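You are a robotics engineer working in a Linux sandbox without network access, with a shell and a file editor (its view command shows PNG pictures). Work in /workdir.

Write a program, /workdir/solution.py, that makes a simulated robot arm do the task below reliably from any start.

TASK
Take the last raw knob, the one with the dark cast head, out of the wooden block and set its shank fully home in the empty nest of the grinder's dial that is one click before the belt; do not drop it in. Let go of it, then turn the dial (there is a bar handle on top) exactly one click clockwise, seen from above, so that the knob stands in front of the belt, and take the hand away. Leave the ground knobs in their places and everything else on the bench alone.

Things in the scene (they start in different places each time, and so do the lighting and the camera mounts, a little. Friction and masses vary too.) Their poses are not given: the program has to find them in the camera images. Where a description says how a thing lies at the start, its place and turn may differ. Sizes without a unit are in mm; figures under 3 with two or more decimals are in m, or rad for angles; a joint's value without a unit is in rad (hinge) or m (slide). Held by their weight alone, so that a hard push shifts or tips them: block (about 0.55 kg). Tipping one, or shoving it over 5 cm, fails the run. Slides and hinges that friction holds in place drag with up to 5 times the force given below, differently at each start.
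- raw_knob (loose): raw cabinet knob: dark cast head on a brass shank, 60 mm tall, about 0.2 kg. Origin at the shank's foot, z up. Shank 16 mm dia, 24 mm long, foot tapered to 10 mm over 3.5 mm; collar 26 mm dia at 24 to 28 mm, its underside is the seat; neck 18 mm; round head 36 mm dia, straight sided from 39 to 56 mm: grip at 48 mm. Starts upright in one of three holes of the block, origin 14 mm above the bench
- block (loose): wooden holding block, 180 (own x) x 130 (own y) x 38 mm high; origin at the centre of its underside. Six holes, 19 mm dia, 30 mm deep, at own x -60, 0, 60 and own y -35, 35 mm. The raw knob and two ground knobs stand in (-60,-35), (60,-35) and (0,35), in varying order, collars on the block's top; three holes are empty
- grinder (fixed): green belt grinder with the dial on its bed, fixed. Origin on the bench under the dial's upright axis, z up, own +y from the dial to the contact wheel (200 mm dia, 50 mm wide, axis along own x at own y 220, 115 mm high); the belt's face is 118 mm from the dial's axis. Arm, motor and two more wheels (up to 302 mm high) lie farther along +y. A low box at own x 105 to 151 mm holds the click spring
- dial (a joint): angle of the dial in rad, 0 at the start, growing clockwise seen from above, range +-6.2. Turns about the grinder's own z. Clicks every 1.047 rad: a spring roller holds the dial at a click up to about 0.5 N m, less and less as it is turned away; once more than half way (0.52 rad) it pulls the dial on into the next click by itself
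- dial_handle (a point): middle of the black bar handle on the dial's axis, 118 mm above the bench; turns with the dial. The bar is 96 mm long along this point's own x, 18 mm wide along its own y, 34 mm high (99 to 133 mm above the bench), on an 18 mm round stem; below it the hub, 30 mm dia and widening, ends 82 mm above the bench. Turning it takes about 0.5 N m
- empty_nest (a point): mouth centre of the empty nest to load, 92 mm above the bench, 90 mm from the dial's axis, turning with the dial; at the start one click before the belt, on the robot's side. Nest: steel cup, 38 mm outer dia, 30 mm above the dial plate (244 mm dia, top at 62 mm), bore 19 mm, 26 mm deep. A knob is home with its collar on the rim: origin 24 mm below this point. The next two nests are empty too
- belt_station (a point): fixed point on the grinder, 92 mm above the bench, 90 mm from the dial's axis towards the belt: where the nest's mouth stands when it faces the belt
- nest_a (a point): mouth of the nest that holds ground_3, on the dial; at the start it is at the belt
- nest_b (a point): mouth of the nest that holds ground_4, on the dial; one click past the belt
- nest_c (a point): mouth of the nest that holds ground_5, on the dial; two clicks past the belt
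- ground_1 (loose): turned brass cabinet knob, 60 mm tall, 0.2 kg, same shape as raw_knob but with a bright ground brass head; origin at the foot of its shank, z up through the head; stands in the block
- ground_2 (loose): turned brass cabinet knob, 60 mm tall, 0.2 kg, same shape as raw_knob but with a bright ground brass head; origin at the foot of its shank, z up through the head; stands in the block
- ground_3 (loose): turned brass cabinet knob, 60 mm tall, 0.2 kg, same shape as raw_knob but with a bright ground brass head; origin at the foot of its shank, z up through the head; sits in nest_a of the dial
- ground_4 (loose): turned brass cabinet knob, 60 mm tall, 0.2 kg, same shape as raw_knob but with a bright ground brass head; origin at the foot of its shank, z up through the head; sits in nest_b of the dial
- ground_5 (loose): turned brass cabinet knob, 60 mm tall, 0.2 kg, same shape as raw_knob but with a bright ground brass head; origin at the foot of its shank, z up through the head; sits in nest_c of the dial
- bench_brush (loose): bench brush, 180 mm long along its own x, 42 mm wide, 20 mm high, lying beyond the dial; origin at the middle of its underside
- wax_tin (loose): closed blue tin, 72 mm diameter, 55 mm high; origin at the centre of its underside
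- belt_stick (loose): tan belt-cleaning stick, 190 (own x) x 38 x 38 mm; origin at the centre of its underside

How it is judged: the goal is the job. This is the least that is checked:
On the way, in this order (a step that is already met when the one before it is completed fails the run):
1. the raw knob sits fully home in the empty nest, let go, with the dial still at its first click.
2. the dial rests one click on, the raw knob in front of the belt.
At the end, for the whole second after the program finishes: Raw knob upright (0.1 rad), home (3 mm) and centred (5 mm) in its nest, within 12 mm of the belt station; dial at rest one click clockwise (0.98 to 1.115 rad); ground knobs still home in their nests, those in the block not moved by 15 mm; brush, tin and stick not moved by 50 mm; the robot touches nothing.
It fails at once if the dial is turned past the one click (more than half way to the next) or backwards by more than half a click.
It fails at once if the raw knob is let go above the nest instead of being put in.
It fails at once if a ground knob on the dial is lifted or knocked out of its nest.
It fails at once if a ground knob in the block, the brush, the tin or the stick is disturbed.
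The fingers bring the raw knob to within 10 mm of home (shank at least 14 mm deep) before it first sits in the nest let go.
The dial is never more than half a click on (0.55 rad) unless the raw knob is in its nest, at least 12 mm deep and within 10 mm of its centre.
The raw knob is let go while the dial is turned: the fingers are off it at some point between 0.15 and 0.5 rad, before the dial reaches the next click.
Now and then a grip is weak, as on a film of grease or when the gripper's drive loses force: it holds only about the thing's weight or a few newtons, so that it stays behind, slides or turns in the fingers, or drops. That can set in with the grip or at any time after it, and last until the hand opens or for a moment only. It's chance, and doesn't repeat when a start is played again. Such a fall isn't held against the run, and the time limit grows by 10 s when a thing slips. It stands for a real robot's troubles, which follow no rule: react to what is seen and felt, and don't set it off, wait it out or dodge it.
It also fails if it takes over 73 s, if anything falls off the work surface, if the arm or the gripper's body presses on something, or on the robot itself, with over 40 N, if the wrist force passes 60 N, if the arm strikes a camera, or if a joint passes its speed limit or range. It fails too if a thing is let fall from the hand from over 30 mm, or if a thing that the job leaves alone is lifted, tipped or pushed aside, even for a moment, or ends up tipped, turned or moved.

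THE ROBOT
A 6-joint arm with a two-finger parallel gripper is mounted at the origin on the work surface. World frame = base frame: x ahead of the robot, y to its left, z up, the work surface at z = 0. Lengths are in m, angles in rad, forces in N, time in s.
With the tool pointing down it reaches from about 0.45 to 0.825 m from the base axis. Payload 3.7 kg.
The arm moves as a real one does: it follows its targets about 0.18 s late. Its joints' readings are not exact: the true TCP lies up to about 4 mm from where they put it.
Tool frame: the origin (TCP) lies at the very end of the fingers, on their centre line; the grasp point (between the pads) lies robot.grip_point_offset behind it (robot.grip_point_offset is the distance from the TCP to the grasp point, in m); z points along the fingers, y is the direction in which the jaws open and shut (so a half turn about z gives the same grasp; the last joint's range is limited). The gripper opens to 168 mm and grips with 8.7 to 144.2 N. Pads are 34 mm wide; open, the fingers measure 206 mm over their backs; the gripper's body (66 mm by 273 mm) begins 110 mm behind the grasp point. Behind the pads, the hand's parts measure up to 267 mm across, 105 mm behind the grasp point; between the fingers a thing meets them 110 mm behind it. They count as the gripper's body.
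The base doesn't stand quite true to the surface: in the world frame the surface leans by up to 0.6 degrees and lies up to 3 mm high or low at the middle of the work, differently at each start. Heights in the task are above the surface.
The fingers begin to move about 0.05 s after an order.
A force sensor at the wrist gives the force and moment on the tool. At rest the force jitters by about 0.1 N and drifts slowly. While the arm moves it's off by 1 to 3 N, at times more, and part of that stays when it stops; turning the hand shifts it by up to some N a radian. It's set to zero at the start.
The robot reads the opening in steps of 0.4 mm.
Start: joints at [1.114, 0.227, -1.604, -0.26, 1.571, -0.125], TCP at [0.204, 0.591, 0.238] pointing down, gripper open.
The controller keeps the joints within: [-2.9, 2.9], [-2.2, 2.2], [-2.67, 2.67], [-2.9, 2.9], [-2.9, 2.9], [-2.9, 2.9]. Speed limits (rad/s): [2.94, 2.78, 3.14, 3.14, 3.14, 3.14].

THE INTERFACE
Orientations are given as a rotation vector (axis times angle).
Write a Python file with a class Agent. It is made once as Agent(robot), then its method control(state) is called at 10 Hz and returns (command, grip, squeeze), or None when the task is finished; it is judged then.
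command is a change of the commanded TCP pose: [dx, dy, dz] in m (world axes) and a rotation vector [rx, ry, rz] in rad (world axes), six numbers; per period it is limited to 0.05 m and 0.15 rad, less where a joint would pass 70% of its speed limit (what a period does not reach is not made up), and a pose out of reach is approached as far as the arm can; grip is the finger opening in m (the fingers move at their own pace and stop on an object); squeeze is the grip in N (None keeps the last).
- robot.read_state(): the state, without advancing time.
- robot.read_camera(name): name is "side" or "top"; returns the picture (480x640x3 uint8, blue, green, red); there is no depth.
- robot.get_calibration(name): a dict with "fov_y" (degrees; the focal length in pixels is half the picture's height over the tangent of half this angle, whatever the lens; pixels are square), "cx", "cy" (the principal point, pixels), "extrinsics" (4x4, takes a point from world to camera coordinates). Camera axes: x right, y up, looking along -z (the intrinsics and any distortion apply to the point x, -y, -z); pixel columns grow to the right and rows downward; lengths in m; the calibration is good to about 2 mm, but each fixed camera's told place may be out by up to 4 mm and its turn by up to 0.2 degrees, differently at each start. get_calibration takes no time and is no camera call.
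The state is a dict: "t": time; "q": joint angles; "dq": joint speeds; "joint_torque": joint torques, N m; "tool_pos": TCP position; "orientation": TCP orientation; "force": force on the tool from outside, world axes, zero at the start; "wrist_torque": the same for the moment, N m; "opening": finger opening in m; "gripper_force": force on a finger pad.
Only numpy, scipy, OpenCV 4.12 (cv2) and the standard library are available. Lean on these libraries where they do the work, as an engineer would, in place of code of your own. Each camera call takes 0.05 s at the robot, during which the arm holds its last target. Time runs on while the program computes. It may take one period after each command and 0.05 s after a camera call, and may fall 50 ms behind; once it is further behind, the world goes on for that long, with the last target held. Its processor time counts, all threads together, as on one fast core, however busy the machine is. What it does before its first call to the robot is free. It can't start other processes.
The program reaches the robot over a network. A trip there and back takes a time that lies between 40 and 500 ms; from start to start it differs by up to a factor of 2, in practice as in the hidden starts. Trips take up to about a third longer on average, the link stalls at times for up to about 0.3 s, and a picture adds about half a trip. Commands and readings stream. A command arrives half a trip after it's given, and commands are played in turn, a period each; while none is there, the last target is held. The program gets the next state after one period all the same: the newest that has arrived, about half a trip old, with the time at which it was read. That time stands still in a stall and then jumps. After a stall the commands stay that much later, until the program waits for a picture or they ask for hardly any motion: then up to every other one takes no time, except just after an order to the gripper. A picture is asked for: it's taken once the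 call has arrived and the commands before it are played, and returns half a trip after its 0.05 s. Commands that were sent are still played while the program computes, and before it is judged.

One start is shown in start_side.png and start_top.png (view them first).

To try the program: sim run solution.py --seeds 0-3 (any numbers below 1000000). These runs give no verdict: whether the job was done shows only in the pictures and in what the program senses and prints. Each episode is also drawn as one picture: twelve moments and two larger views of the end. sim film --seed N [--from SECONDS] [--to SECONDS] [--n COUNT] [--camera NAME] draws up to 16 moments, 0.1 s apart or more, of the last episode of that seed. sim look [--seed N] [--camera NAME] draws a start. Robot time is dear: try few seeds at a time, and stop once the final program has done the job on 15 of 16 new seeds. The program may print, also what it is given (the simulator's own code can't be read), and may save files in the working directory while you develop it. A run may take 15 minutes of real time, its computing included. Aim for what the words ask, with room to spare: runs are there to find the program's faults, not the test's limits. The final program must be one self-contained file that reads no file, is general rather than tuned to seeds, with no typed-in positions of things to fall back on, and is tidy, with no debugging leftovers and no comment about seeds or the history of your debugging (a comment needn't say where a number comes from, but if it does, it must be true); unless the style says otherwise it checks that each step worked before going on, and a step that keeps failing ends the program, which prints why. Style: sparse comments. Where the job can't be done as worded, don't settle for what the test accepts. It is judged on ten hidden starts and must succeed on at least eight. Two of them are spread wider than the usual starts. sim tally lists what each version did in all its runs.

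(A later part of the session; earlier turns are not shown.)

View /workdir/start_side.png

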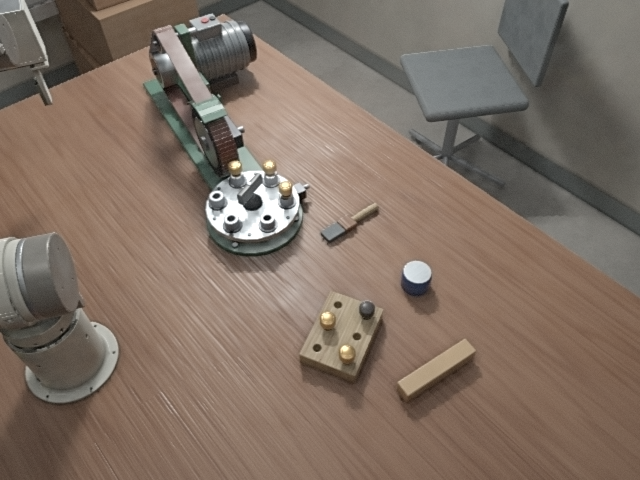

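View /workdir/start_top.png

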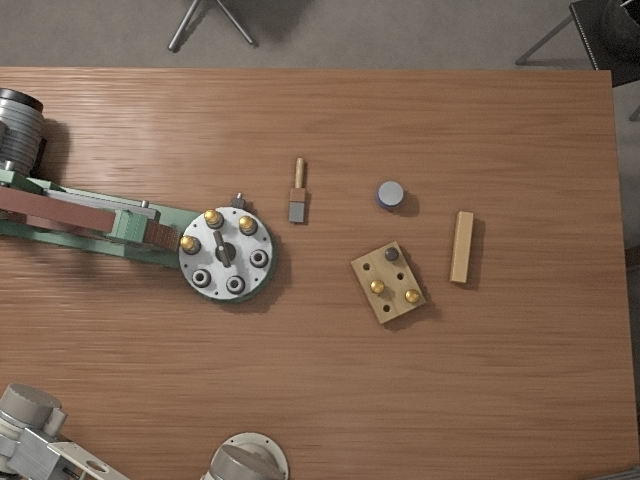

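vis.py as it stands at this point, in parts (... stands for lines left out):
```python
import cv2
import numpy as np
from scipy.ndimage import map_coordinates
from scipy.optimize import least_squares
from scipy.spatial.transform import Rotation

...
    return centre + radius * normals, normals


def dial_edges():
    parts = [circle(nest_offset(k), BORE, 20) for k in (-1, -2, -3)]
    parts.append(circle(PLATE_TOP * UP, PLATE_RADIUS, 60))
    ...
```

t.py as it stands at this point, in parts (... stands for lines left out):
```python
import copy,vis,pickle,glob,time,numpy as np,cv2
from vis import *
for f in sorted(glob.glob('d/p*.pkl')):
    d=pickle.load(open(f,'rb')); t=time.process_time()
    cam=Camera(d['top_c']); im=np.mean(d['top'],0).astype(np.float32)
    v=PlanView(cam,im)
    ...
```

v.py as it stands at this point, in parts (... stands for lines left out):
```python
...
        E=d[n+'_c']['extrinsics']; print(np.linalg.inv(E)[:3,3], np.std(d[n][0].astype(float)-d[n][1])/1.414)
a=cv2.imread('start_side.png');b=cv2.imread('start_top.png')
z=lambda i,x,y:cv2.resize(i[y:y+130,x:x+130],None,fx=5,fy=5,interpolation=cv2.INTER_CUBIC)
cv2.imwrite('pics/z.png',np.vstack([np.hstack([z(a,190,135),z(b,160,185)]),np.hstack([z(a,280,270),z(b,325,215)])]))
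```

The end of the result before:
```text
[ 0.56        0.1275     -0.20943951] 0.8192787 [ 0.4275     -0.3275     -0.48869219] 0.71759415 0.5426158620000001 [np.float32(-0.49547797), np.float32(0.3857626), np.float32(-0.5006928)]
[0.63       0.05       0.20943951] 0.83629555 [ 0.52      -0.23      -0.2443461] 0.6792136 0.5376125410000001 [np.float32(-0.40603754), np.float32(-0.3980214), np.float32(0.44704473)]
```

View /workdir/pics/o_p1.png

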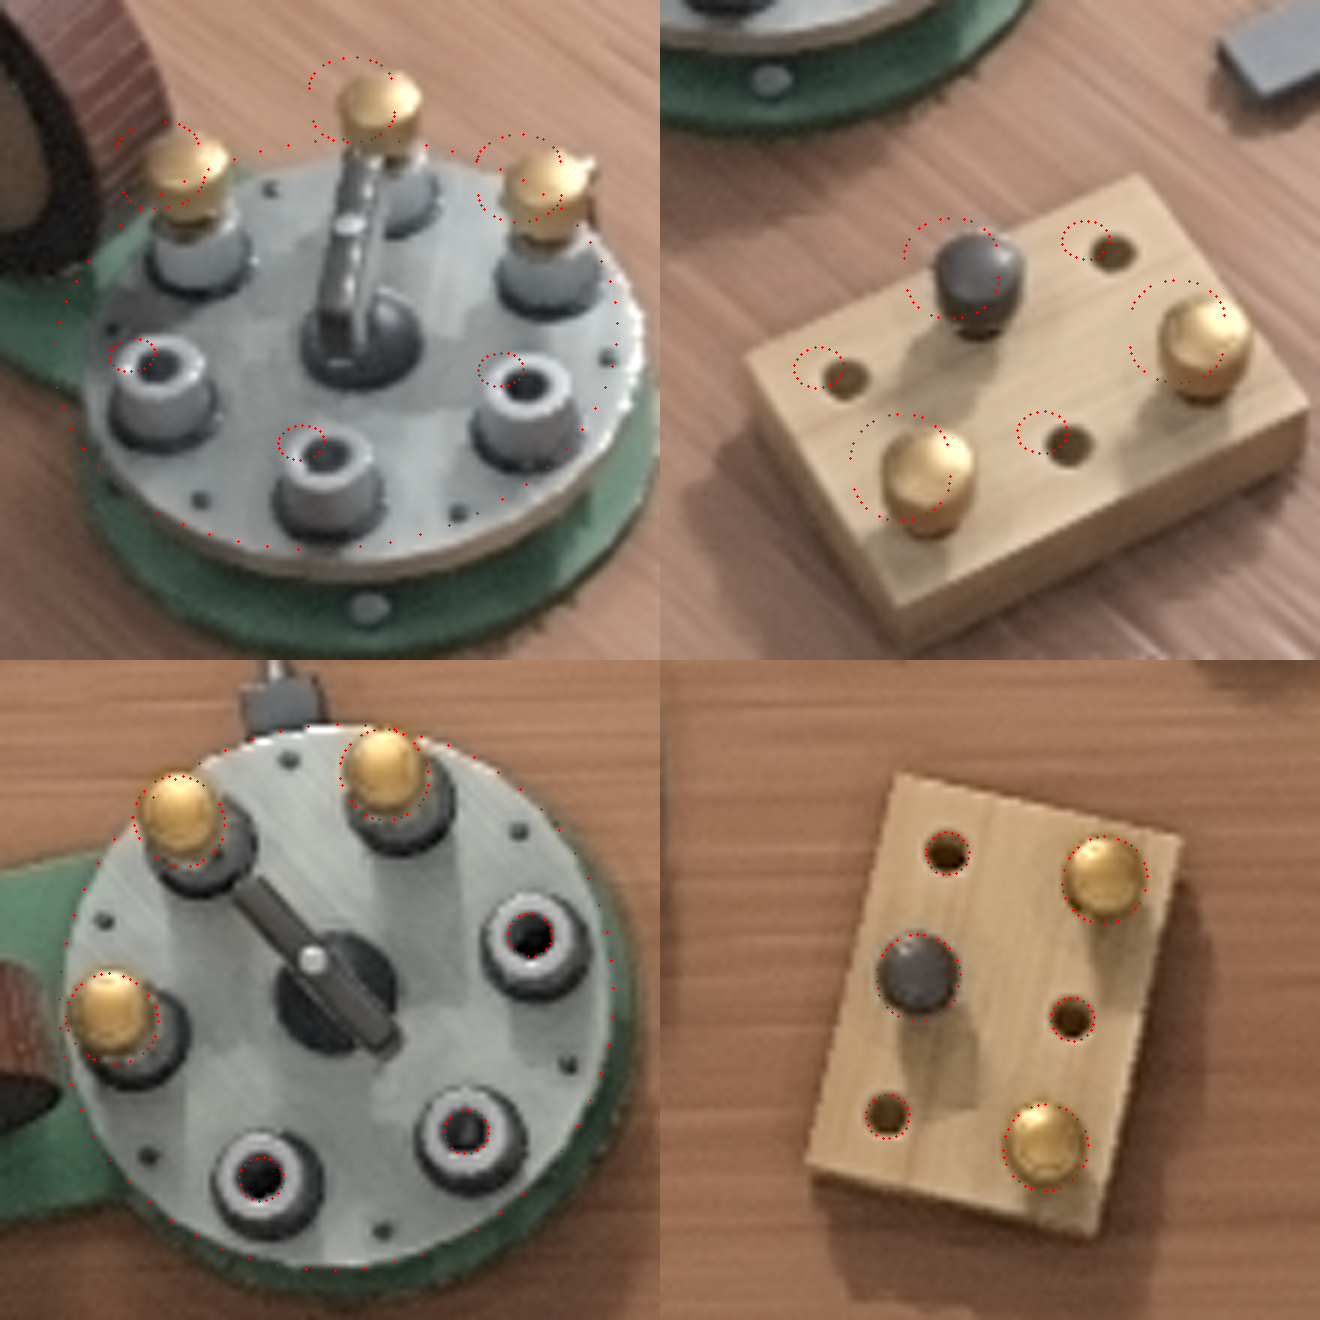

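```bash
cd /workdir; python3 - <<'E'
s=open('vis.py').read()
s=s[:s.index('def dial_edges')].replace('import cv2\n','import copy\n\nimport cv2\n',1).replace('from scipy.ndimage import map_coordinates\n','')
s+='''def level_patch(camera, image, centre, half, step):
    ticks = np.arange(-round(half / step), round(half / step) + 1) * step
    points = centre + np.stack(np.meshgrid(ticks, ticks, [0.0], indexing="ij"), axis=-1)[:, :, 0]
    return points, sample(image, camera.project(points))


def hole_pixels(camera, image, mouths, reach):
    """Pixel centres of a rigid group of holes that lies within reach of where it is expected."""
    step, margin = 0.0004, 40
    r = np.hypot(*np.mgrid[-margin:margin + 1, -margin:margin + 1]) * step
    inner, outer = (r > BORE - 0.004) & (r < BORE), (r > BORE) & (r < BORE + 0.004)
    kernel = (outer / outer.sum() - inner / inner.sum()).astype(np.float32)
    grids, scores = [], []
    for mouth in mouths:
        points, patch = level_patch(camera, image, mouth, reach + margin * step, step)
        grids.append(points[margin:-margin, margin:-margin])
        scores.append(cv2.matchTemplate(brightness(patch), kernel, cv2.TM_CCORR))
    common = np.unravel_index(sum(scores).argmax(), scores[0].shape)
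    near = np.linalg.norm(grids[0] - grids[0][common], axis=-1) < 0.005
    centres = []
    for grid, score in zip(grids, scores):
        weight = np.maximum(score - 0.85 * score[near].max(), 0) * near + 1e-12 * near
        centres.append(np.average(grid.reshape(-1, 3), axis=0, weights=weight.ravel()))
    return camera.project(np.array(centres))


class Scene:
    """Dial, block, bench and both cameras, fitted together to the six empty holes."""

    DIAL_HOLES = np.array([nest_offset(k) for k in (-1, -2, -3)])
    WOOD_HOLES = np.c_[BLOCK_HOLES, np.full(3, BLOCK_TOP)]
    PRIOR = np.array([0.002, 0.005, 0.005] + 2 * ([0.0022] * 3 + [0.0016] * 3))

    def __init__(self, cameras, images):
        view = PlanView(cameras["top"], images["top"])
        holes, brass = view.holes(NEST_TOP), view.brass_heads(NEST_TOP)
        self.dial, dial_score = view.match([(holes, p) for p in self.DIAL_HOLES]
                                           + [(brass, nest_offset(k)) for k in (0, 1, 2)])
        holes, dark = view.holes(BLOCK_TOP), view.dark_heads(BLOCK_TOP)
        heads = np.maximum(view.brass_heads(BLOCK_TOP), dark)
        self.block, block_score = view.match([(holes, p) for p in BLOCK_HOLES] + [(heads, p) for p in BLOCK_KNOBS],
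                                             np.linalg.norm(view.xy - self.dial[:2], axis=-1) > 0.17)
        if min(dial_score, block_score) < 0.35:
            raise Failure("the dial or the block is not to be seen")
        self.bench = np.zeros(3)
        self.raw_hole = max(BLOCK_KNOBS, key=lambda p: view.value(dark, self.on(self.block, [*p, 0])))
        self.fit(cameras, images)

    def height(self, xy):
        return self.bench[0] + (np.asarray(xy)[..., :2] - [0.55, -0.05]) @ self.bench[1:]

    def on(self, pose, own):
        points = np.asarray(own) @ spin(pose[2]).T + [pose[0], pose[1], 0]
        return points + self.height(points)[..., None] * UP

    def mouths(self):
        return self.on(self.dial, self.DIAL_HOLES), self.on(self.block, self.WOOD_HOLES)

    def fit(self, told, images):
        seen = {name: np.vstack([hole_pixels(camera, images[name], group, 0.008 if name == "top" else 0.03)
                                 for group in self.mouths()]) for name, camera in told.items()}

        def residuals(x):
            self.dial, self.block, self.bench = x[:3], x[3:6], x[6:9]
            self.cameras = {"top": told["top"].corrected(x[9:15]), "side": told["side"].corrected(x[15:])}
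            mouths = np.vstack(self.mouths())
            misses = [(camera.project(mouths) - seen[name]).ravel() / 0.2 for name, camera in self.cameras.items()]
            return np.concatenate(misses + [x[6:] / self.PRIOR])

        fit = least_squares(residuals, np.r_[self.dial, self.block, np.zeros(15)], x_scale=0.002, loss="huber", f_scale=2)
        self.misses = residuals(fit.x)
        if np.median(np.abs(self.misses[:24])) > 3:
            raise Failure("the two cameras disagree about the scene")
'''
open('vis.py','w').write(s)
E
cat > t.py <<'E'
import pickle,glob,time
from vis import *
np.set_printoptions(precision=4,suppress=True,linewidth=160)
for f in sorted(glob.glob('d/p*.pkl')):
    d=pickle.load(open(f,'rb')); t=time.process_time()
    s=Scene({n:Camera(d[n+'_c']) for n in('top','side')},{n:np.mean(d[n],0).astype(np.float32) for n in('top','side')})
    print(s.dial,s.block,s.bench,s.raw_hole,time.process_time()-t);print((s.misses[:24]*.2).round(2),s.misses[24:].round(1))
E
python3 t.py
cat > m1.py <<'E'
import pickle,os
class Agent:
    def __init__(s,r):
        s.r=r; s.log=[]; s.pics=[]; s.g=s.run(); s.grip=0.168; s.sq=10; s.st=None
    def snap(s,tag):
        im={n:s.r.read_camera(n) for n in('top','side')}; s.pics.append((tag,s.r.read_state(),im)); return im
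    def control(s,st):
        s.st=st
        try: c=next(s.g)
        except StopIteration:
            pickle.dump((s.log,s.pics,{n:s.r.get_calibration(n) for n in('top','side')}),open('/workdir/d/m1.pkl','wb')); return None
        s.log.append((st,s.p.copy(),s.grip,s.tag))
        return c,s.grip,s.sq
    def wait(s,n):
        for i in range(n): yield np.zeros(6)
    def move(s,p,R=None,T=2):
        n=int(T*10); dp=p-s.p; dr=(R*s.R.inv()).as_rotvec() if R is not None else np.zeros(3)
        u=np.linspace(0,1,n+1); u=np.diff(.5-.5*np.cos(np.pi*u))
        for k in u:
            s.p=s.p+dp*k; s.R=Rotation.from_rotvec(dr*k)*s.R
            yield np.r_[dp*k,dr*k]
    def run(s):
        s.tag='go'; s.p=s.st['tool_pos'].copy(); s.R=Rotation.from_rotvec(s.st['orientation'])
        im=s.snap('start')
        sc=Scene({n:Camera(s.r.get_calibration(n)) for n in im},{n:im[n].astype(np.float32) for n in im})
        k=sc.on(sc.block,[*sc.raw_hole,.014]); nest=sc.on(sc.dial,nest_offset(-1))
        R=Rotation.from_rotvec(UP*(sc.dial[2]+np.pi/2))*Rotation.from_rotvec([np.pi,0,0])
        s.grip=.07
        yield from s.move(np.array([.3,.45,.36]),None,1.2)
        yield from s.move(np.array([.5,.1,.36]),R,2)
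        yield from s.move(k+UP*.12,R,2.2); yield from s.wait(8); s.snap('hover')
        s.tag='down'
        yield from s.move(k+UP*.0365,R,1.5); yield from s.wait(8); s.snap('around')
        s.tag='close'
        for g in np.arange(.056,.030,-.0008):
            s.grip=g; yield np.zeros(6)
        s.grip=0; s.sq=20; yield from s.wait(10); s.snap('gripped')
        s.tag='lift'
        yield from s.move(k+UP*.15,R,2); yield from s.wait(8); s.snap('lifted')
        s.tag='carry'
        yield from s.move(nest+UP*.10,R,2.5);
        yield from s.move(nest+UP*.047,R,1); yield from s.wait(8); s.snap('above')
        s.tag='insert'; f0=s.st['force'].copy()
        for i in range(70):
            if (s.st['force']-f0)[2]>10: break
            s.p=s.p-UP*.0006; yield np.r_[0,0,-.0006,0,0,0]
        s.tag='seated'
        yield from s.wait(8); s.snap('seated')
        s.grip=.06; yield from s.wait(8)
        yield from s.move(nest+UP*.12,R,1.2); yield from s.wait(5); s.snap('left')
        print(k,nest)
E
cat vis.py m1.py > test1.py; sim run test1.py --seeds 1
```

```text
[ 0.5575  0.1263 -0.2134] [ 0.4252 -0.3281 -0.487 ] [ 0.0002 -0.0006  0.0042] [ 0.06  -0.035] 0.7047074849999999
[ 0.   -0.07 -0.05  0.09 -0.01  0.07 -0.02  0.02  0.04 -0.09  0.06  0.   -0.    0.09  0.11  0.01  0.   -0.1  -0.03 -0.01 -0.01  0.01 -0.04 -0.01] [ 0.1 -0.1  0.8 -0.6 -0.3  0.1  0.7 -0.3  0.5  0.6  0.3 -0.2 -0.2 -0.7 -0.2]
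[0.6335 0.0445 0.1968] [ 0.5235 -0.2351 -0.2479] [-0.0012 -0.002  -0.0003] [0.    0.035] 0.6534049479999999
[-0.01 -0.02  0.02 -0.    0.08 -0.03  0.02  0.04 -0.07 -0.02  0.    0.02 -0.06  0.   -0.02  0.01 -0.02 -0.07  0.02 -0.03  0.04  0.09 -0.01 -0.05] [-0.6 -0.4 -0.1  0.4 -1.  -0.1 -0.5 -1.2 -0.4 -0.4  1.   0.8 -0.9  1.2  0.3]
seed 1: ran (29.14 s, 0.34 s of it while the program computed)
  peaks (forces smoothed over 0.04 s; joint_speed as a share of its limit): {'wrist_N': 13.4, 'joint_speed': 0.34}
  printed:
    [ 0.53207067 -0.20116779  0.01286453] [0.5482668  0.07339684 0.09075505]
seed 1 drawn, picture: /workdir/pics/film_3_1.png
1 run
```

View /workdir/pics/film_3_1.png

```bash
cd /workdir; cat > a.py <<'E'
import pickle
from vis import *
np.set_printoptions(precision=2,suppress=True,linewidth=180)
log,pics,cal=pickle.load(open('d/m1.pkl','rb'))
for i,(st,p,g,tag) in enumerate(log):
    if tag in('close','insert','seated') or i%3==0: print(tag,round(st['t'],2),p*1e3,(st['tool_pos']-p)*1e3,st['force'],st['wrist_torque']*10,round(g*1e3,1),round(st['opening']*1e3,1),round(st['gripper_force'],1))
rows=[]
for n in('side','top'):
    cam=Camera(cal[n]);row=[]
    for tag,st,im in pics[1:]:
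        c=(cam.project(st['tool_pos']+.02*UP)-50).astype(int)
        z=cv2.resize(im[n][c[1]:c[1]+100,c[0]:c[0]+100],None,fx=4,fy=4,interpolation=cv2.INTER_CUBIC)
        cv2.circle(z,(200,200),0,0); cv2.putText(z,tag,(5,20),0,.7,(255,255,255));row.append(z)
    row.append(z*0); rows+=[np.hstack(row[:4]),np.hstack(row[4:])]
cv2.imwrite('pics/z.png',np.vstack(rows))
E
python3 a.py
```

View /workdir/pics/z.png

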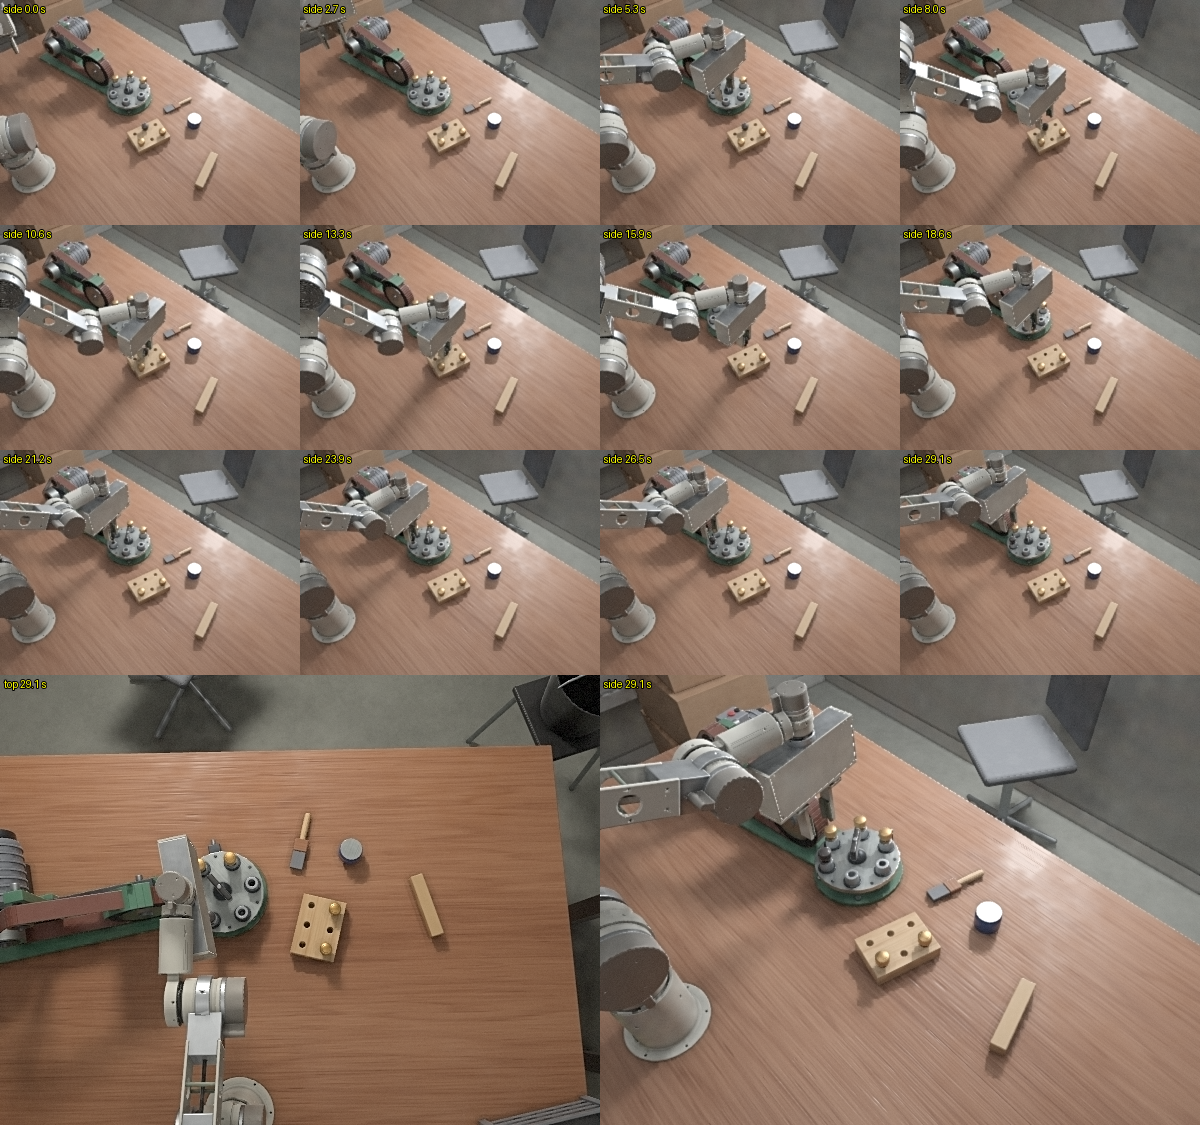

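```text
go 0.0 [205.   588.09 239.67] [-1.65  2.39 -2.09] [0. 0. 0.] [0.09 0.06 0.03] 70.0 167.9 0.0
go 0.91 [227.51 555.36 268.19] [-22.58  32.52 -28.42] [-0.59  2.1  -1.22] [1.27 0.79 0.08] 70.0 144.7 0.0
go 1.2 [264.18 502.06 314.63] [-38.88  57.92 -48.42] [-0.25  0.94 -0.84] [ 0.67  0.28 -0.03] 70.0 99.5 0.0
go 1.47 [293.53 459.41 351.8 ] [-37.71  56.14 -47.4 ] [ 0.82  1.26 -1.27] [-0.04 -0.05 -0.08] 70.0 70.7 0.0
go 1.8 [301.23 447.85 360.  ] [-10.36  17.24 -10.76] [-0.19  0.26  1.75] [-1.11 -0.45  0.08] 70.0 69.9 0.0
go 2.1 [319.1  416.58 360.  ] [-18.3   32.72  -0.17] [-0.32  0.98 -0.15] [0.57 0.51 0.04] 70.0 69.9 0.0
go 2.41 [354.6  354.45 360.  ] [-37.6   66.56   0.63] [-0.26  0.75  0.61] [0.97 0.55 0.09] 70.0 69.9 0.0
go 2.7 [400. 275. 360.] [-50.11  89.54   1.23] [-0.03 -0.2   1.12] [0.67 0.51 0.11] 70.0 69.9 0.0
go 3.01 [445.4  195.55 360.  ] [-49.6   89.63   1.75] [-1.19  1.09 -0.09] [0.2  0.06 0.09] 70.0 69.9 0.0
go 3.3 [480.9  133.42 360.  ] [-41.72  73.9    1.14] [ 0.42  1.08 -1.05] [-0.4  -0.04 -0.06] 70.0 69.9 0.0
go 3.6 [498.77 102.15 360.  ] [-23.31  39.98   0.55] [ 0.95 -0.28 -1.7 ] [-0.77 -0.49 -0.12] 70.0 69.9 0.0
go 3.9 [500.65  93.9  355.4 ] [-5.06 12.11  4.68] [ 0.3   0.01 -0.31] [-0.99 -0.71 -0.01] 70.0 69.9 0.0
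go 4.2 [503.92  63.22 332.26] [-2.97 33.19 25.37] [0.47 1.13 0.7 ] [ 0.86 -0.05 -0.12] 70.0 69.9 0.0
go 4.51 [509.37  11.97 293.61] [-5.26 55.02 42.03] [0.57 2.06 0.8 ] [ 0.63  0.06 -0.1 ] 70.0 69.9 0.0
go 4.81 [516.04 -50.58 246.43] [-6.38 68.5  53.61] [0.55 1.38 1.09] [ 0.5   0.19 -0.14] 70.0 69.9 0.0
go 5.1 [ 522.7  -113.14  199.25] [-6.58 71.47 56.01] [0.85 1.83 0.02] [ 0.35  0.09 -0.14] 70.0 69.9 0.0
go 5.41 [ 528.15 -164.39  160.6 ] [-5.52 58.27 45.94] [-0.35  0.1  -1.65] [-0.04 -0.06 -0.22] 70.0 69.9 0.0
go 5.71 [ 531.42 -195.07  137.46] [-3.91 36.41 28.84] [ 0.09  0.14 -2.21] [-0.39  0.04 -0.12] 70.0 69.9 0.0
go 6.0 [ 532.07 -201.17  132.86] [-1.96 10.85  7.75] [-0.32 -0.64 -0.14] [-0.62 -0.11 -0.02] 70.0 69.9 0.0
go 6.3 [ 532.07 -201.17  132.86] [0.28 1.42 1.69] [ 0.36  1.02 -0.38] [-0.05 -0.01 -0.02] 70.0 69.9 0.0
go 6.6 [ 532.07 -201.17  132.86] [0.46 0.75 1.39] [ 0.76  1.25 -0.21] [ 0.24 -0.   -0.14] 70.0 69.9 0.0
down 7.21 [ 532.07 -201.17  129.26] [0.23 0.45 4.54] [0.75 1.03 0.19] [ 0.19 -0.01 -0.06] 70.0 69.9 0.0
down 7.5 [ 532.07 -201.17  111.99] [ 1.24 -0.11 19.7 ] [0.54 0.86 1.35] [ 0.23 -0.05  0.08] 70.0 69.9 0.0
down 7.81 [ 532.07 -201.17   86.75] [ 0.41  0.35 27.36] [0.28 1.27 1.16] [ 0.22 -0.   -0.04] 70.0 69.9 0.0
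down 8.1 [ 532.07 -201.17   63.18] [ 0.21  0.45 26.93] [0.03 1.   0.56] [ 0.27 -0.01 -0.08] 70.0 69.9 0.0
down 8.4 [ 532.07 -201.17   50.28] [ 0.09  0.52 16.09] [1.11 1.01 0.16] [ 0.26  0.04 -0.08] 70.0 69.9 0.0
down 8.71 [ 532.07 -201.17   49.36] [0.06 0.53 2.95] [ 0.58  0.64 -0.41] [ 0.2  -0.18 -0.04] 70.0 69.9 0.0
down 9.0 [ 532.07 -201.17   49.36] [0.5  0.3  1.56] [0.51 0.95 0.29] [ 0.18 -0.05 -0.08] 70.0 69.9 0.0
down 9.3 [ 532.07 -201.17   49.36] [0.29 0.41 1.06] [0.65 1.12 0.31] [ 0.19  0.07 -0.  ] 70.0 69.9 0.0
close 9.41 [ 532.07 -201.17   49.36] [0.26 0.43 0.99] [0.54 1.14 0.36] [0.18 0.04 0.05] 56.0 69.9 0.0
close 9.8 [ 532.07 -201.17   49.36] [0.23 0.44 0.92] [0.4  0.98 0.42] [ 0.28 -0.07 -0.05] 55.2 69.9 0.0
close 9.89 [ 532.07 -201.17   49.36] [0.22 0.42 0.92] [0.74 0.91 0.28] [ 0.24 -0.23 -0.02] 54.4 62.5 0.0
close 9.99 [ 532.07 -201.17   49.36] [0.22 0.42 0.92] [0.28 0.93 0.22] [ 0.18  0.04 -0.1 ] 53.6 56.1 0.0
close 10.09 [ 532.07 -201.17   49.36] [0.22 0.42 0.92] [0.51 1.07 0.3 ] [ 0.35 -0.01 -0.13] 52.8 54.6 0.0
close 10.2 [ 532.07 -201.17   49.36] [0.21 0.42 0.91] [0.56 0.87 0.38] [0.24 0.02 0.01] 52.0 53.9 0.0
close 10.3 [ 532.07 -201.17   49.36] [0.21 0.42 0.91] [0.43 0.98 0.28] [ 0.2  -0.08 -0.14] 51.2 53.1 0.0
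close 10.4 [ 532.07 -201.17   49.36] [0.22 0.42 0.92] [0.55 1.15 0.26] [ 0.35 -0.   -0.01] 50.4 52.0 0.0
close 10.49 [ 532.07 -201.17   49.36] [0.22 0.42 0.91] [0.38 0.99 0.18] [ 0.36  0.03 -0.12] 49.6 51.2 0.0
close 10.59 [ 532.07 -201.17   49.36] [0.22 0.42 0.92] [0.39 1.01 0.23] [ 0.33 -0.09 -0.13] 48.8 50.5 0.0
close 10.7 [ 532.07 -201.17   49.36] [0.21 0.42 0.91] [0.53 0.99 0.39] [ 0.16 -0.14 -0.09] 48.0 49.7 0.0
close 10.79 [ 532.07 -201.17   49.36] [0.21 0.42 0.91] [0.56 0.91 0.39] [ 0.17 -0.   -0.12] 47.2 49.0 0.0
close 10.89 [ 532.07 -201.17   49.36] [0.22 0.42 0.91] [0.49 1.09 0.25] [ 0.25  0.05 -0.11] 46.4 48.2 0.0
close 10.99 [ 532.07 -201.17   49.36] [0.21 0.42 0.91] [0.72 0.95 0.15] [ 0.28  0.02 -0.08] 45.6 47.5 0.0
close 11.1 [ 532.07 -201.17   49.36] [0.21 0.42 0.91] [0.57 0.97 0.36] [ 0.21 -0.06 -0.  ] 44.8 46.4 0.0
close 11.2 [ 532.07 -201.17   49.36] [0.22 0.42 0.92] [0.67 0.99 0.24] [ 0.3  -0.11 -0.04] 44.0 45.6 0.0
close 11.3 [ 532.07 -201.17   49.36] [0.22 0.42 0.91] [0.5  1.04 0.14] [ 0.21  0.11 -0.07] 43.2 44.9 0.0
close 11.39 [ 532.07 -201.17   49.36] [0.22 0.42 0.91] [0.72 0.98 0.21] [ 0.24 -0.13 -0.05] 42.4 44.1 0.0
close 11.49 [ 532.07 -201.17   49.36] [0.21 0.42 0.91] [0.58 0.96 0.18] [ 0.23 -0.   -0.  ] 41.6 43.4 0.0
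close 11.59 [ 532.07 -201.17   49.36] [0.22 0.42 0.92] [0.51 0.81 0.26] [ 0.22 -0.02 -0.09] 40.8 42.6 0.0
close 11.7 [ 532.07 -201.17   49.36] [0.19 0.4  0.91] [0.03 0.76 0.18] [ 0.09  1.01 -0.12] 40.0 41.9 0.2
close 11.79 [ 532.07 -201.17   49.36] [0.17 0.34 0.91] [0.2  0.81 0.02] [ 0.02  1.2  -0.18] 39.2 41.1 0.2
close 11.89 [ 532.07 -201.17   49.36] [0.15 0.29 0.91] [0.27 0.72 0.11] [-0.16  1.22  0.02] 38.4 40.0 0.2
close 11.99 [ 532.07 -201.17   49.36] [0.14 0.28 0.91] [0.38 0.44 0.18] [-0.15  1.21 -0.13] 37.6 39.3 0.2
close 12.09 [ 532.07 -201.17   49.36] [0.14 0.28 0.91] [0.03 0.54 0.15] [-0.14  1.89 -0.1 ] 36.8 38.5 0.4
close 12.19 [ 532.07 -201.17   49.36] [0.02 0.05 0.91] [-1.55  0.49  1.5 ] [-1.07  5.98 -0.3 ] 36.0 37.8 1.1
close 12.3 [ 532.07 -201.17   49.36] [-0.19 -0.28  0.89] [-3.    0.12  3.56] [-2.4  10.69 -0.22] 35.2 37.0 1.9
close 12.4 [ 532.07 -201.17   49.36] [-0.23 -0.34  0.87] [-2.23 -0.02  2.87] [-1.79  8.62 -0.26] 34.4 36.3 1.5
close 12.5 [ 532.07 -201.17   49.36] [-0.23 -0.36  0.88] [-2.13  0.03  3.04] [-2.21  8.07 -0.28] 33.6 35.5 10.0
close 12.59 [ 532.07 -201.17   49.36] [-0.23 -0.36  0.88] [-2.13  0.25  3.17] [-2.19  8.06 -0.3 ] 32.8 35.5 10.0
close 12.69 [ 532.07 -201.17   49.36] [-0.23 -0.36  0.88] [-2.27  0.13  3.36] [-2.27  8.14 -0.26] 32.0 35.5 10.0
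close 12.79 [ 532.07 -201.17   49.36] [-0.23 -0.36  0.88] [-2.23  0.13  3.19] [-2.1   8.15 -0.23] 31.2 35.5 10.0
close 12.89 [ 532.07 -201.17   49.36] [-0.23 -0.36  0.88] [-2.14 -0.09  3.05] [-2.18  8.18 -0.23] 30.4 35.5 10.0
close 13.0 [ 532.07 -201.17   49.36] [-0.23 -0.36  0.88] [-2.18 -0.11  3.18] [-2.27  8.16 -0.19] 0.0 35.5 10.0
close 13.1 [ 532.07 -201.17   49.36] [-0.23 -0.36  0.88] [-2.52 -0.07  3.53] [-2.22  9.26 -0.29] 0.0 35.2 20.0
close 13.19 [ 532.07 -201.17   49.36] [-0.24 -0.36  0.88] [-2.61 -0.04  3.35] [-2.3   9.3  -0.29] 0.0 35.2 20.0
close 13.29 [ 532.07 -201.17   49.36] [-0.24 -0.36  0.88] [-2.67  0.01  3.55] [-2.39  9.21 -0.29] 0.0 35.2 20.0
close 13.39 [ 532.07 -201.17   49.36] [-0.24 -0.36  0.88] [-2.59  0.04  3.49] [-2.29  9.32 -0.26] 0.0 35.2 20.0
close 13.49 [ 532.07 -201.17   49.36] [-0.23 -0.36  0.88] [-2.52  0.02  3.46] [-2.36  9.18 -0.31] 0.0 35.2 20.0
close 13.59 [ 532.07 -201.17   49.36] [-0.23 -0.36  0.88] [-2.42 -0.12  3.68] [-2.27  9.18 -0.24] 0.0 35.2 20.0
close 13.69 [ 532.07 -201.17   49.36] [-0.24 -0.36  0.88] [-2.54  0.02  3.55] [-2.25  9.2  -0.27] 0.0 35.2 20.0
close 13.79 [ 532.07 -201.17   49.36] [-0.24 -0.36  0.88] [-2.47  0.11  3.38] [-2.31  9.17 -0.21] 0.0 35.2 20.0
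close 13.89 [ 532.07 -201.17   49.36] [-0.23 -0.36  0.88] [-2.47 -0.03  3.36] [-2.37  9.35 -0.19] 0.0 35.2 20.0
lift 14.39 [ 532.07 -201.17   52.14] [-0.23 -0.36 -1.9 ] [-2.49  0.01  3.42] [-2.27  9.21 -0.34] 0.0 35.2 20.0
lift 14.69 [ 532.07 -201.17   65.99] [ -1.14   0.76 -15.09] [ 0.59  0.7  -2.63] [ 0.05  0.51 -0.04] 0.0 35.2 20.0
lift 14.99 [ 532.07 -201.17   88.58] [ -0.29   0.33 -23.95] [-0.79 -0.34 -2.35] [-2.4   5.03 -0.28] 0.0 35.2 20.0
lift 15.29 [ 532.07 -201.17  114.99] [  0.4    0.24 -28.33] [-0.09  1.32 -2.71] [ 0.25  0.09 -0.15] 0.0 35.2 20.0
lift 15.53 [ 532.07 -201.17  139.47] [  0.47   0.33 -32.06] [ 0.3   1.48 -2.23] [ 0.19  0.22 -0.15] 0.0 35.2 20.0
lift 15.9 [ 532.07 -201.17  156.68] [  0.48   0.44 -18.88] [ 0.62  0.95 -3.17] [ 0.17  0.18 -0.08] 0.0 35.2 20.0
lift 16.2 [ 532.07 -201.17  162.86] [ 0.4   0.48 -7.22] [-0.14  1.14 -1.69] [ 0.36 -0.03 -0.04] 0.0 35.2 20.0
lift 16.49 [ 532.07 -201.17  162.86] [0.26 0.47 0.06] [ 0.4   0.88 -1.93] [ 0.18  0.06 -0.06] 0.0 35.2 20.0
lift 16.8 [ 532.07 -201.17  162.86] [0.11 0.51 0.57] [ 0.39  0.88 -2.12] [ 0.27  0.01 -0.08] 0.0 35.2 20.0
carry 17.1 [ 532.13 -200.09  162.97] [ 0.14 -0.63  0.75] [ 0.36  1.02 -2.01] [ 0.14  0.07 -0.1 ] 0.0 35.2 20.0
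carry 17.7 [ 533.07 -184.19  164.59] [ -0.34 -15.53  -0.22] [ 0.63  1.17 -2.79] [-0.34  0.22 -0.04] 0.0 35.2 20.0
carry 17.99 [ 535.01 -151.39  167.92] [ -1.63 -34.09  -2.36] [ 0.54  0.34 -2.06] [-0.37  0.07  0.01] 0.0 35.2 20.0
carry 18.3 [ 537.67 -106.31  172.5 ] [ -2.44 -47.85  -3.83] [ 1.13  0.94 -2.16] [-0.32  0.16 -0.15] 0.0 35.2 20.0
carry 18.59 [540.68 -55.27 177.69] [ -2.86 -56.63  -4.71] [ 0.11  1.41 -2.33] [ 0.18  0.13 -0.18] 0.0 35.2 20.0
carry 18.89 [543.62  -5.43 182.75] [ -2.8  -56.23  -4.7 ] [-0.21  0.46 -0.7 ] [ 0.12  0.04 -0.07] 0.0 35.2 20.0
carry 19.2 [546.07  36.19 186.98] [ -3.2  -46.25  -4.74] [ 0.04  0.4  -2.11] [ 0.61  0.13 -0.02] 0.0 35.2 20.0
carry 19.49 [547.7   63.76 189.78] [ -1.52 -32.76  -1.9 ] [ 0.35  1.03 -1.58] [ 0.73  0.17 -0.05] 0.0 35.2 20.0
carry 19.79 [548.27  73.4  190.76] [ -0.53 -13.02  -0.55] [ 1.54  0.28 -1.92] [ 0.81 -0.05 -0.14] 0.0 35.2 20.0
carry 20.1 [548.27  73.4  179.83] [ 0.11 -0.8  11.47] [ 0.42  1.33 -2.3 ] [ 0.59 -0.1  -0.  ] 0.0 35.2 20.0
carry 20.4 [548.27  73.4  156.07] [ 0.72  0.04 26.43] [ 0.25  0.64 -2.02] [ 0.25  0.22 -0.07] 0.0 35.2 20.0
carry 20.69 [548.27  73.4  139.05] [ 0.14  0.35 20.83] [ 0.21  0.57 -1.39] [ 0.24  0.15 -0.02] 0.0 35.2 20.0
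carry 20.99 [548.27  73.4  137.76] [-0.09  0.41  3.97] [ 0.94  0.96 -2.84] [ 0.23  0.16 -0.18] 0.0 35.2 20.0
carry 21.29 [548.27  73.4  137.76] [0.48 0.43 1.57] [ 0.98  0.86 -1.99] [ 0.2   0.04 -0.14] 0.0 35.2 20.0
carry 21.6 [548.27  73.4  137.76] [0.29 0.43 1.06] [ 0.69  0.76 -1.99] [ 0.26 -0.02 -0.1 ] 0.0 35.2 20.0
insert 21.69 [548.27  73.4  137.16] [0.26 0.44 1.6 ] [ 0.69  1.07 -1.74] [ 0.2   0.2  -0.12] 0.0 35.2 20.0
insert 22.09 [548.27  73.4  136.56] [0.23 0.48 2.12] [ 0.66  0.89 -1.87] [ 0.25  0.2  -0.09] 0.0 35.2 20.0
insert 22.2 [548.27  73.4  135.96] [0.28 0.48 2.66] [ 0.67  0.69 -1.58] [ 0.15  0.13 -0.16] 0.0 35.2 20.0
insert 22.29 [548.27  73.4  135.36] [0.28 0.48 2.9 ] [ 0.86  0.74 -1.59] [ 0.28  0.12 -0.05] 0.0 35.2 20.0
insert 22.4 [548.27  73.4  134.76] [0.22 0.48 2.81] [ 0.52  1.1  -1.76] [ 0.32  0.16 -0.14] 0.0 35.2 20.0
insert 22.49 [548.27  73.4  134.16] [0.19 0.48 2.83] [ 0.58  0.71 -1.43] [ 0.23  0.04 -0.09] 0.0 35.2 20.0
insert 22.59 [548.27  73.4  133.56] [0.2  0.48 2.85] [ 0.7   1.26 -1.33] [ 0.26  0.16 -0.09] 0.0 35.2 20.0
insert 22.69 [548.27  73.4  132.96] [0.21 0.48 2.88] [ 0.8  0.8 -1.5] [ 0.23  0.08 -0.02] 0.0 35.2 20.0
insert 22.79 [548.27  73.4  132.36] [0.22 0.48 2.89] [ 0.87  1.   -1.71] [ 0.34  0.09 -0.1 ] 0.0 35.2 20.0
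insert 22.89 [548.27  73.4  131.76] [0.22 0.48 2.9 ] [ 1.17  1.39 -1.75] [ 0.27  0.06 -0.25] 0.0 35.2 20.0
insert 22.99 [548.27  73.4  131.16] [0.22 0.48 2.9 ] [ 0.86  1.16 -1.61] [ 0.21  0.15 -0.11] 0.0 35.2 20.0
insert 23.09 [548.27  73.4  130.56] [0.22 0.48 2.9 ] [ 0.38  1.65 -1.87] [ 0.33  0.07 -0.04] 0.0 35.2 20.0
insert 23.2 [548.27  73.4  129.96] [0.22 0.48 2.85] [ 0.95  1.35 -1.71] [ 0.3   0.1  -0.12] 0.0 35.2 20.0
insert 23.29 [548.27  73.4  129.36] [0.22 0.48 2.92] [ 0.92  0.99 -1.53] [ 0.39  0.18 -0.17] 0.0 35.2 20.0
insert 23.39 [548.27  73.4  128.76] [0.23 0.48 2.95] [ 0.63  0.83 -1.82] [ 0.3   0.16 -0.08] 0.0 35.2 20.0
insert 23.49 [548.27  73.4  128.16] [0.23 0.48 2.96] [ 0.82  0.65 -1.9 ] [ 0.19  0.05 -0.16] 0.0 35.2 20.0
insert 23.6 [548.27  73.4  127.56] [0.23 0.47 2.91] [ 0.37  0.78 -1.28] [-0.65  1.42 -0.18] 0.0 35.2 20.0
insert 23.69 [548.27  73.4  126.96] [0.25 0.46 3.01] [-0.48  0.13 -0.  ] [-2.98  4.66 -0.07] 0.0 35.2 20.0
insert 23.8 [548.27  73.4  126.36] [0.32 0.36 3.08] [-3.22 -1.07  3.89] [-5.6  13.14 -0.43] 0.0 35.2 20.0
seated 23.89 [548.27  73.4  126.36] [0.41 0.19 2.7 ] [-6.53 -1.61  8.84] [-7.63 23.47 -0.51] 0.0 35.2 20.1
seated 24.0 [548.27  73.4  126.36] [0.06 0.1  1.81] [-3.32 -0.31 -0.44] [-6.02 13.76 -0.29] 0.0 35.2 20.0
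seated 24.09 [548.27  73.4  126.36] [-0.37  0.11  0.69] [-2.94 -1.03 -1.76] [-5.7  10.9  -0.21] 0.0 35.2 20.0
seated 24.19 [548.27  73.4  126.36] [-0.29  0.1   0.42] [-4.3  -1.34 -0.85] [-6.38 15.08 -0.2 ] 0.0 35.2 20.0
seated 24.29 [548.27  73.4  126.36] [-0.26  0.1   0.43] [-4.84 -1.46 -1.02] [-6.68 16.44 -0.3 ] 0.0 35.2 20.0
seated 24.39 [548.27  73.4  126.36] [-0.26  0.1   0.43] [-4.92 -1.34 -0.97] [-6.81 16.6  -0.26] 0.0 35.2 20.0
seated 24.49 [548.27  73.4  126.36] [-0.26  0.1   0.43] [-4.67 -1.25 -1.01] [-6.69 16.87 -0.23] 0.0 35.2 20.0
seated 24.59 [548.27  73.4  126.36] [-0.26  0.1   0.43] [-4.82 -1.44 -1.18] [-6.67 16.87 -0.23] 0.0 35.2 20.0
seated 24.69 [548.27  73.4  126.36] [-0.25  0.1   0.43] [-4.85 -1.32 -1.07] [-6.74 16.87 -0.3 ] 60.0 35.2 20.0
seated 25.09 [548.27  73.4  126.36] [-0.25  0.1   0.43] [-4.64 -1.48 -0.88] [-6.64 16.87 -0.32] 60.0 35.2 20.0
seated 25.19 [548.27  73.4  126.36] [0.31 0.59 0.86] [0.94 0.81 0.91] [ 0.22 -0.13  0.04] 60.0 42.6 0.0
seated 25.3 [548.27  73.4  126.36] [0.34 0.61 0.88] [0.51 0.99 0.49] [ 0.31  0.02 -0.02] 60.0 56.8 0.0
seated 25.39 [548.27  73.4  126.36] [0.33 0.6  0.88] [0.29 0.98 0.48] [ 0.31  0.12 -0.01] 60.0 59.5 0.0
seated 25.5 [548.27  73.4  126.36] [0.34 0.61 0.88] [0.45 0.85 0.39] [ 0.19  0.07 -0.03] 60.0 59.8 0.0
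seated 25.59 [548.27  73.4  126.36] [0.33 0.61 0.88] [0.39 1.06 0.47] [ 0.24 -0.   -0.05] 60.0 59.8 0.0
seated 25.69 [548.27  73.4  126.36] [0.33 0.61 0.88] [0.61 1.04 0.4 ] [ 0.2   0.18 -0.06] 60.0 59.8 0.0
seated 25.79 [548.27  73.4  127.79] [ 0.33  0.6  -0.56] [0.57 0.95 0.33] [ 0.31 -0.03 -0.14] 60.0 59.8 0.0
seated 25.89 [548.27  73.4  132.01] [ 0.33  0.6  -4.78] [0.51 1.03 0.47] [ 0.22  0.14 -0.03] 60.0 59.8 0.0
seated 25.99 [548.27  73.4  138.72] [  0.52   0.6  -11.27] [0.73 0.69 0.58] [ 0.2  -0.09 -0.15] 60.0 59.8 0.0
seated 26.09 [548.27  73.4  147.46] [  0.22   0.61 -19.07] [ 1.28  0.55 -0.58] [ 0.06  0.09 -0.06] 60.0 59.8 0.0
seated 26.2 [548.27  73.4  157.63] [ -0.01   0.61 -25.46] [ 1.12  1.44 -1.05] [ 0.08  0.07 -0.12] 60.0 59.8 0.0
seated 26.29 [548.27  73.4  168.56] [  0.15   0.6  -30.54] [ 1.02  0.74 -0.97] [ 0.07  0.16 -0.15] 60.0 59.8 0.0
seated 26.39 [548.27  73.4  179.48] [  0.4    0.6  -33.05] [ 0.14  0.53 -1.12] [ 0.06  0.12 -0.07] 60.0 59.8 0.0
seated 26.49 [548.27  73.4  189.66] [  0.6    0.61 -33.42] [ 0.48  1.22 -1.36] [ 0.11 -0.   -0.07] 60.0 59.8 0.0
seated 26.6 [548.27  73.4  198.39] [  0.77   0.6  -30.63] [ 0.65  1.62 -0.75] [ 0.03  0.07 -0.11] 60.0 59.8 0.0
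seated 26.7 [548.27  73.4  205.1 ] [  0.9   0.6 -26.5] [-0.47  0.89 -0.04] [0.21 0.17 0.01] 60.0 59.8 0.0
seated 26.8 [548.27  73.4  209.32] [  1.04   0.6  -20.65] [0.03 0.3  0.74] [ 0.15  0.03 -0.18] 60.0 59.8 0.0
seated 26.8 [548.27  73.4  210.76] [  1.04   0.6  -22.09] [0.03 0.3  0.74] [ 0.15  0.03 -0.18] 60.0 59.8 0.0
seated 26.99 [548.27  73.4  210.76] [ 1.02  0.6  -7.61] [0.99 1.49 1.39] [ 0.12  0.14 -0.11] 60.0 59.8 0.0
seated 27.09 [548.27  73.4  210.76] [ 0.6   0.6  -5.11] [0.74 0.94 0.14] [-0.01 -0.09 -0.17] 60.0 59.8 0.0
seated 27.2 [548.27  73.4  210.76] [-0.08  0.61 -3.21] [ 0.76  0.7  -0.27] [ 0.01  0.15 -0.14] 60.0 59.8 0.0
seated 27.29 [548.27  73.4  210.76] [ 0.19  0.54 -0.89] [ 0.57  1.03 -0.07] [0.06 0.1  0.01] 60.0 59.8 0.0
seated 27.39 [548.27  73.4  210.76] [0.3  0.5  0.41] [0.54 1.32 0.05] [0.11 0.05 0.02] 60.0 59.8 0.0
```

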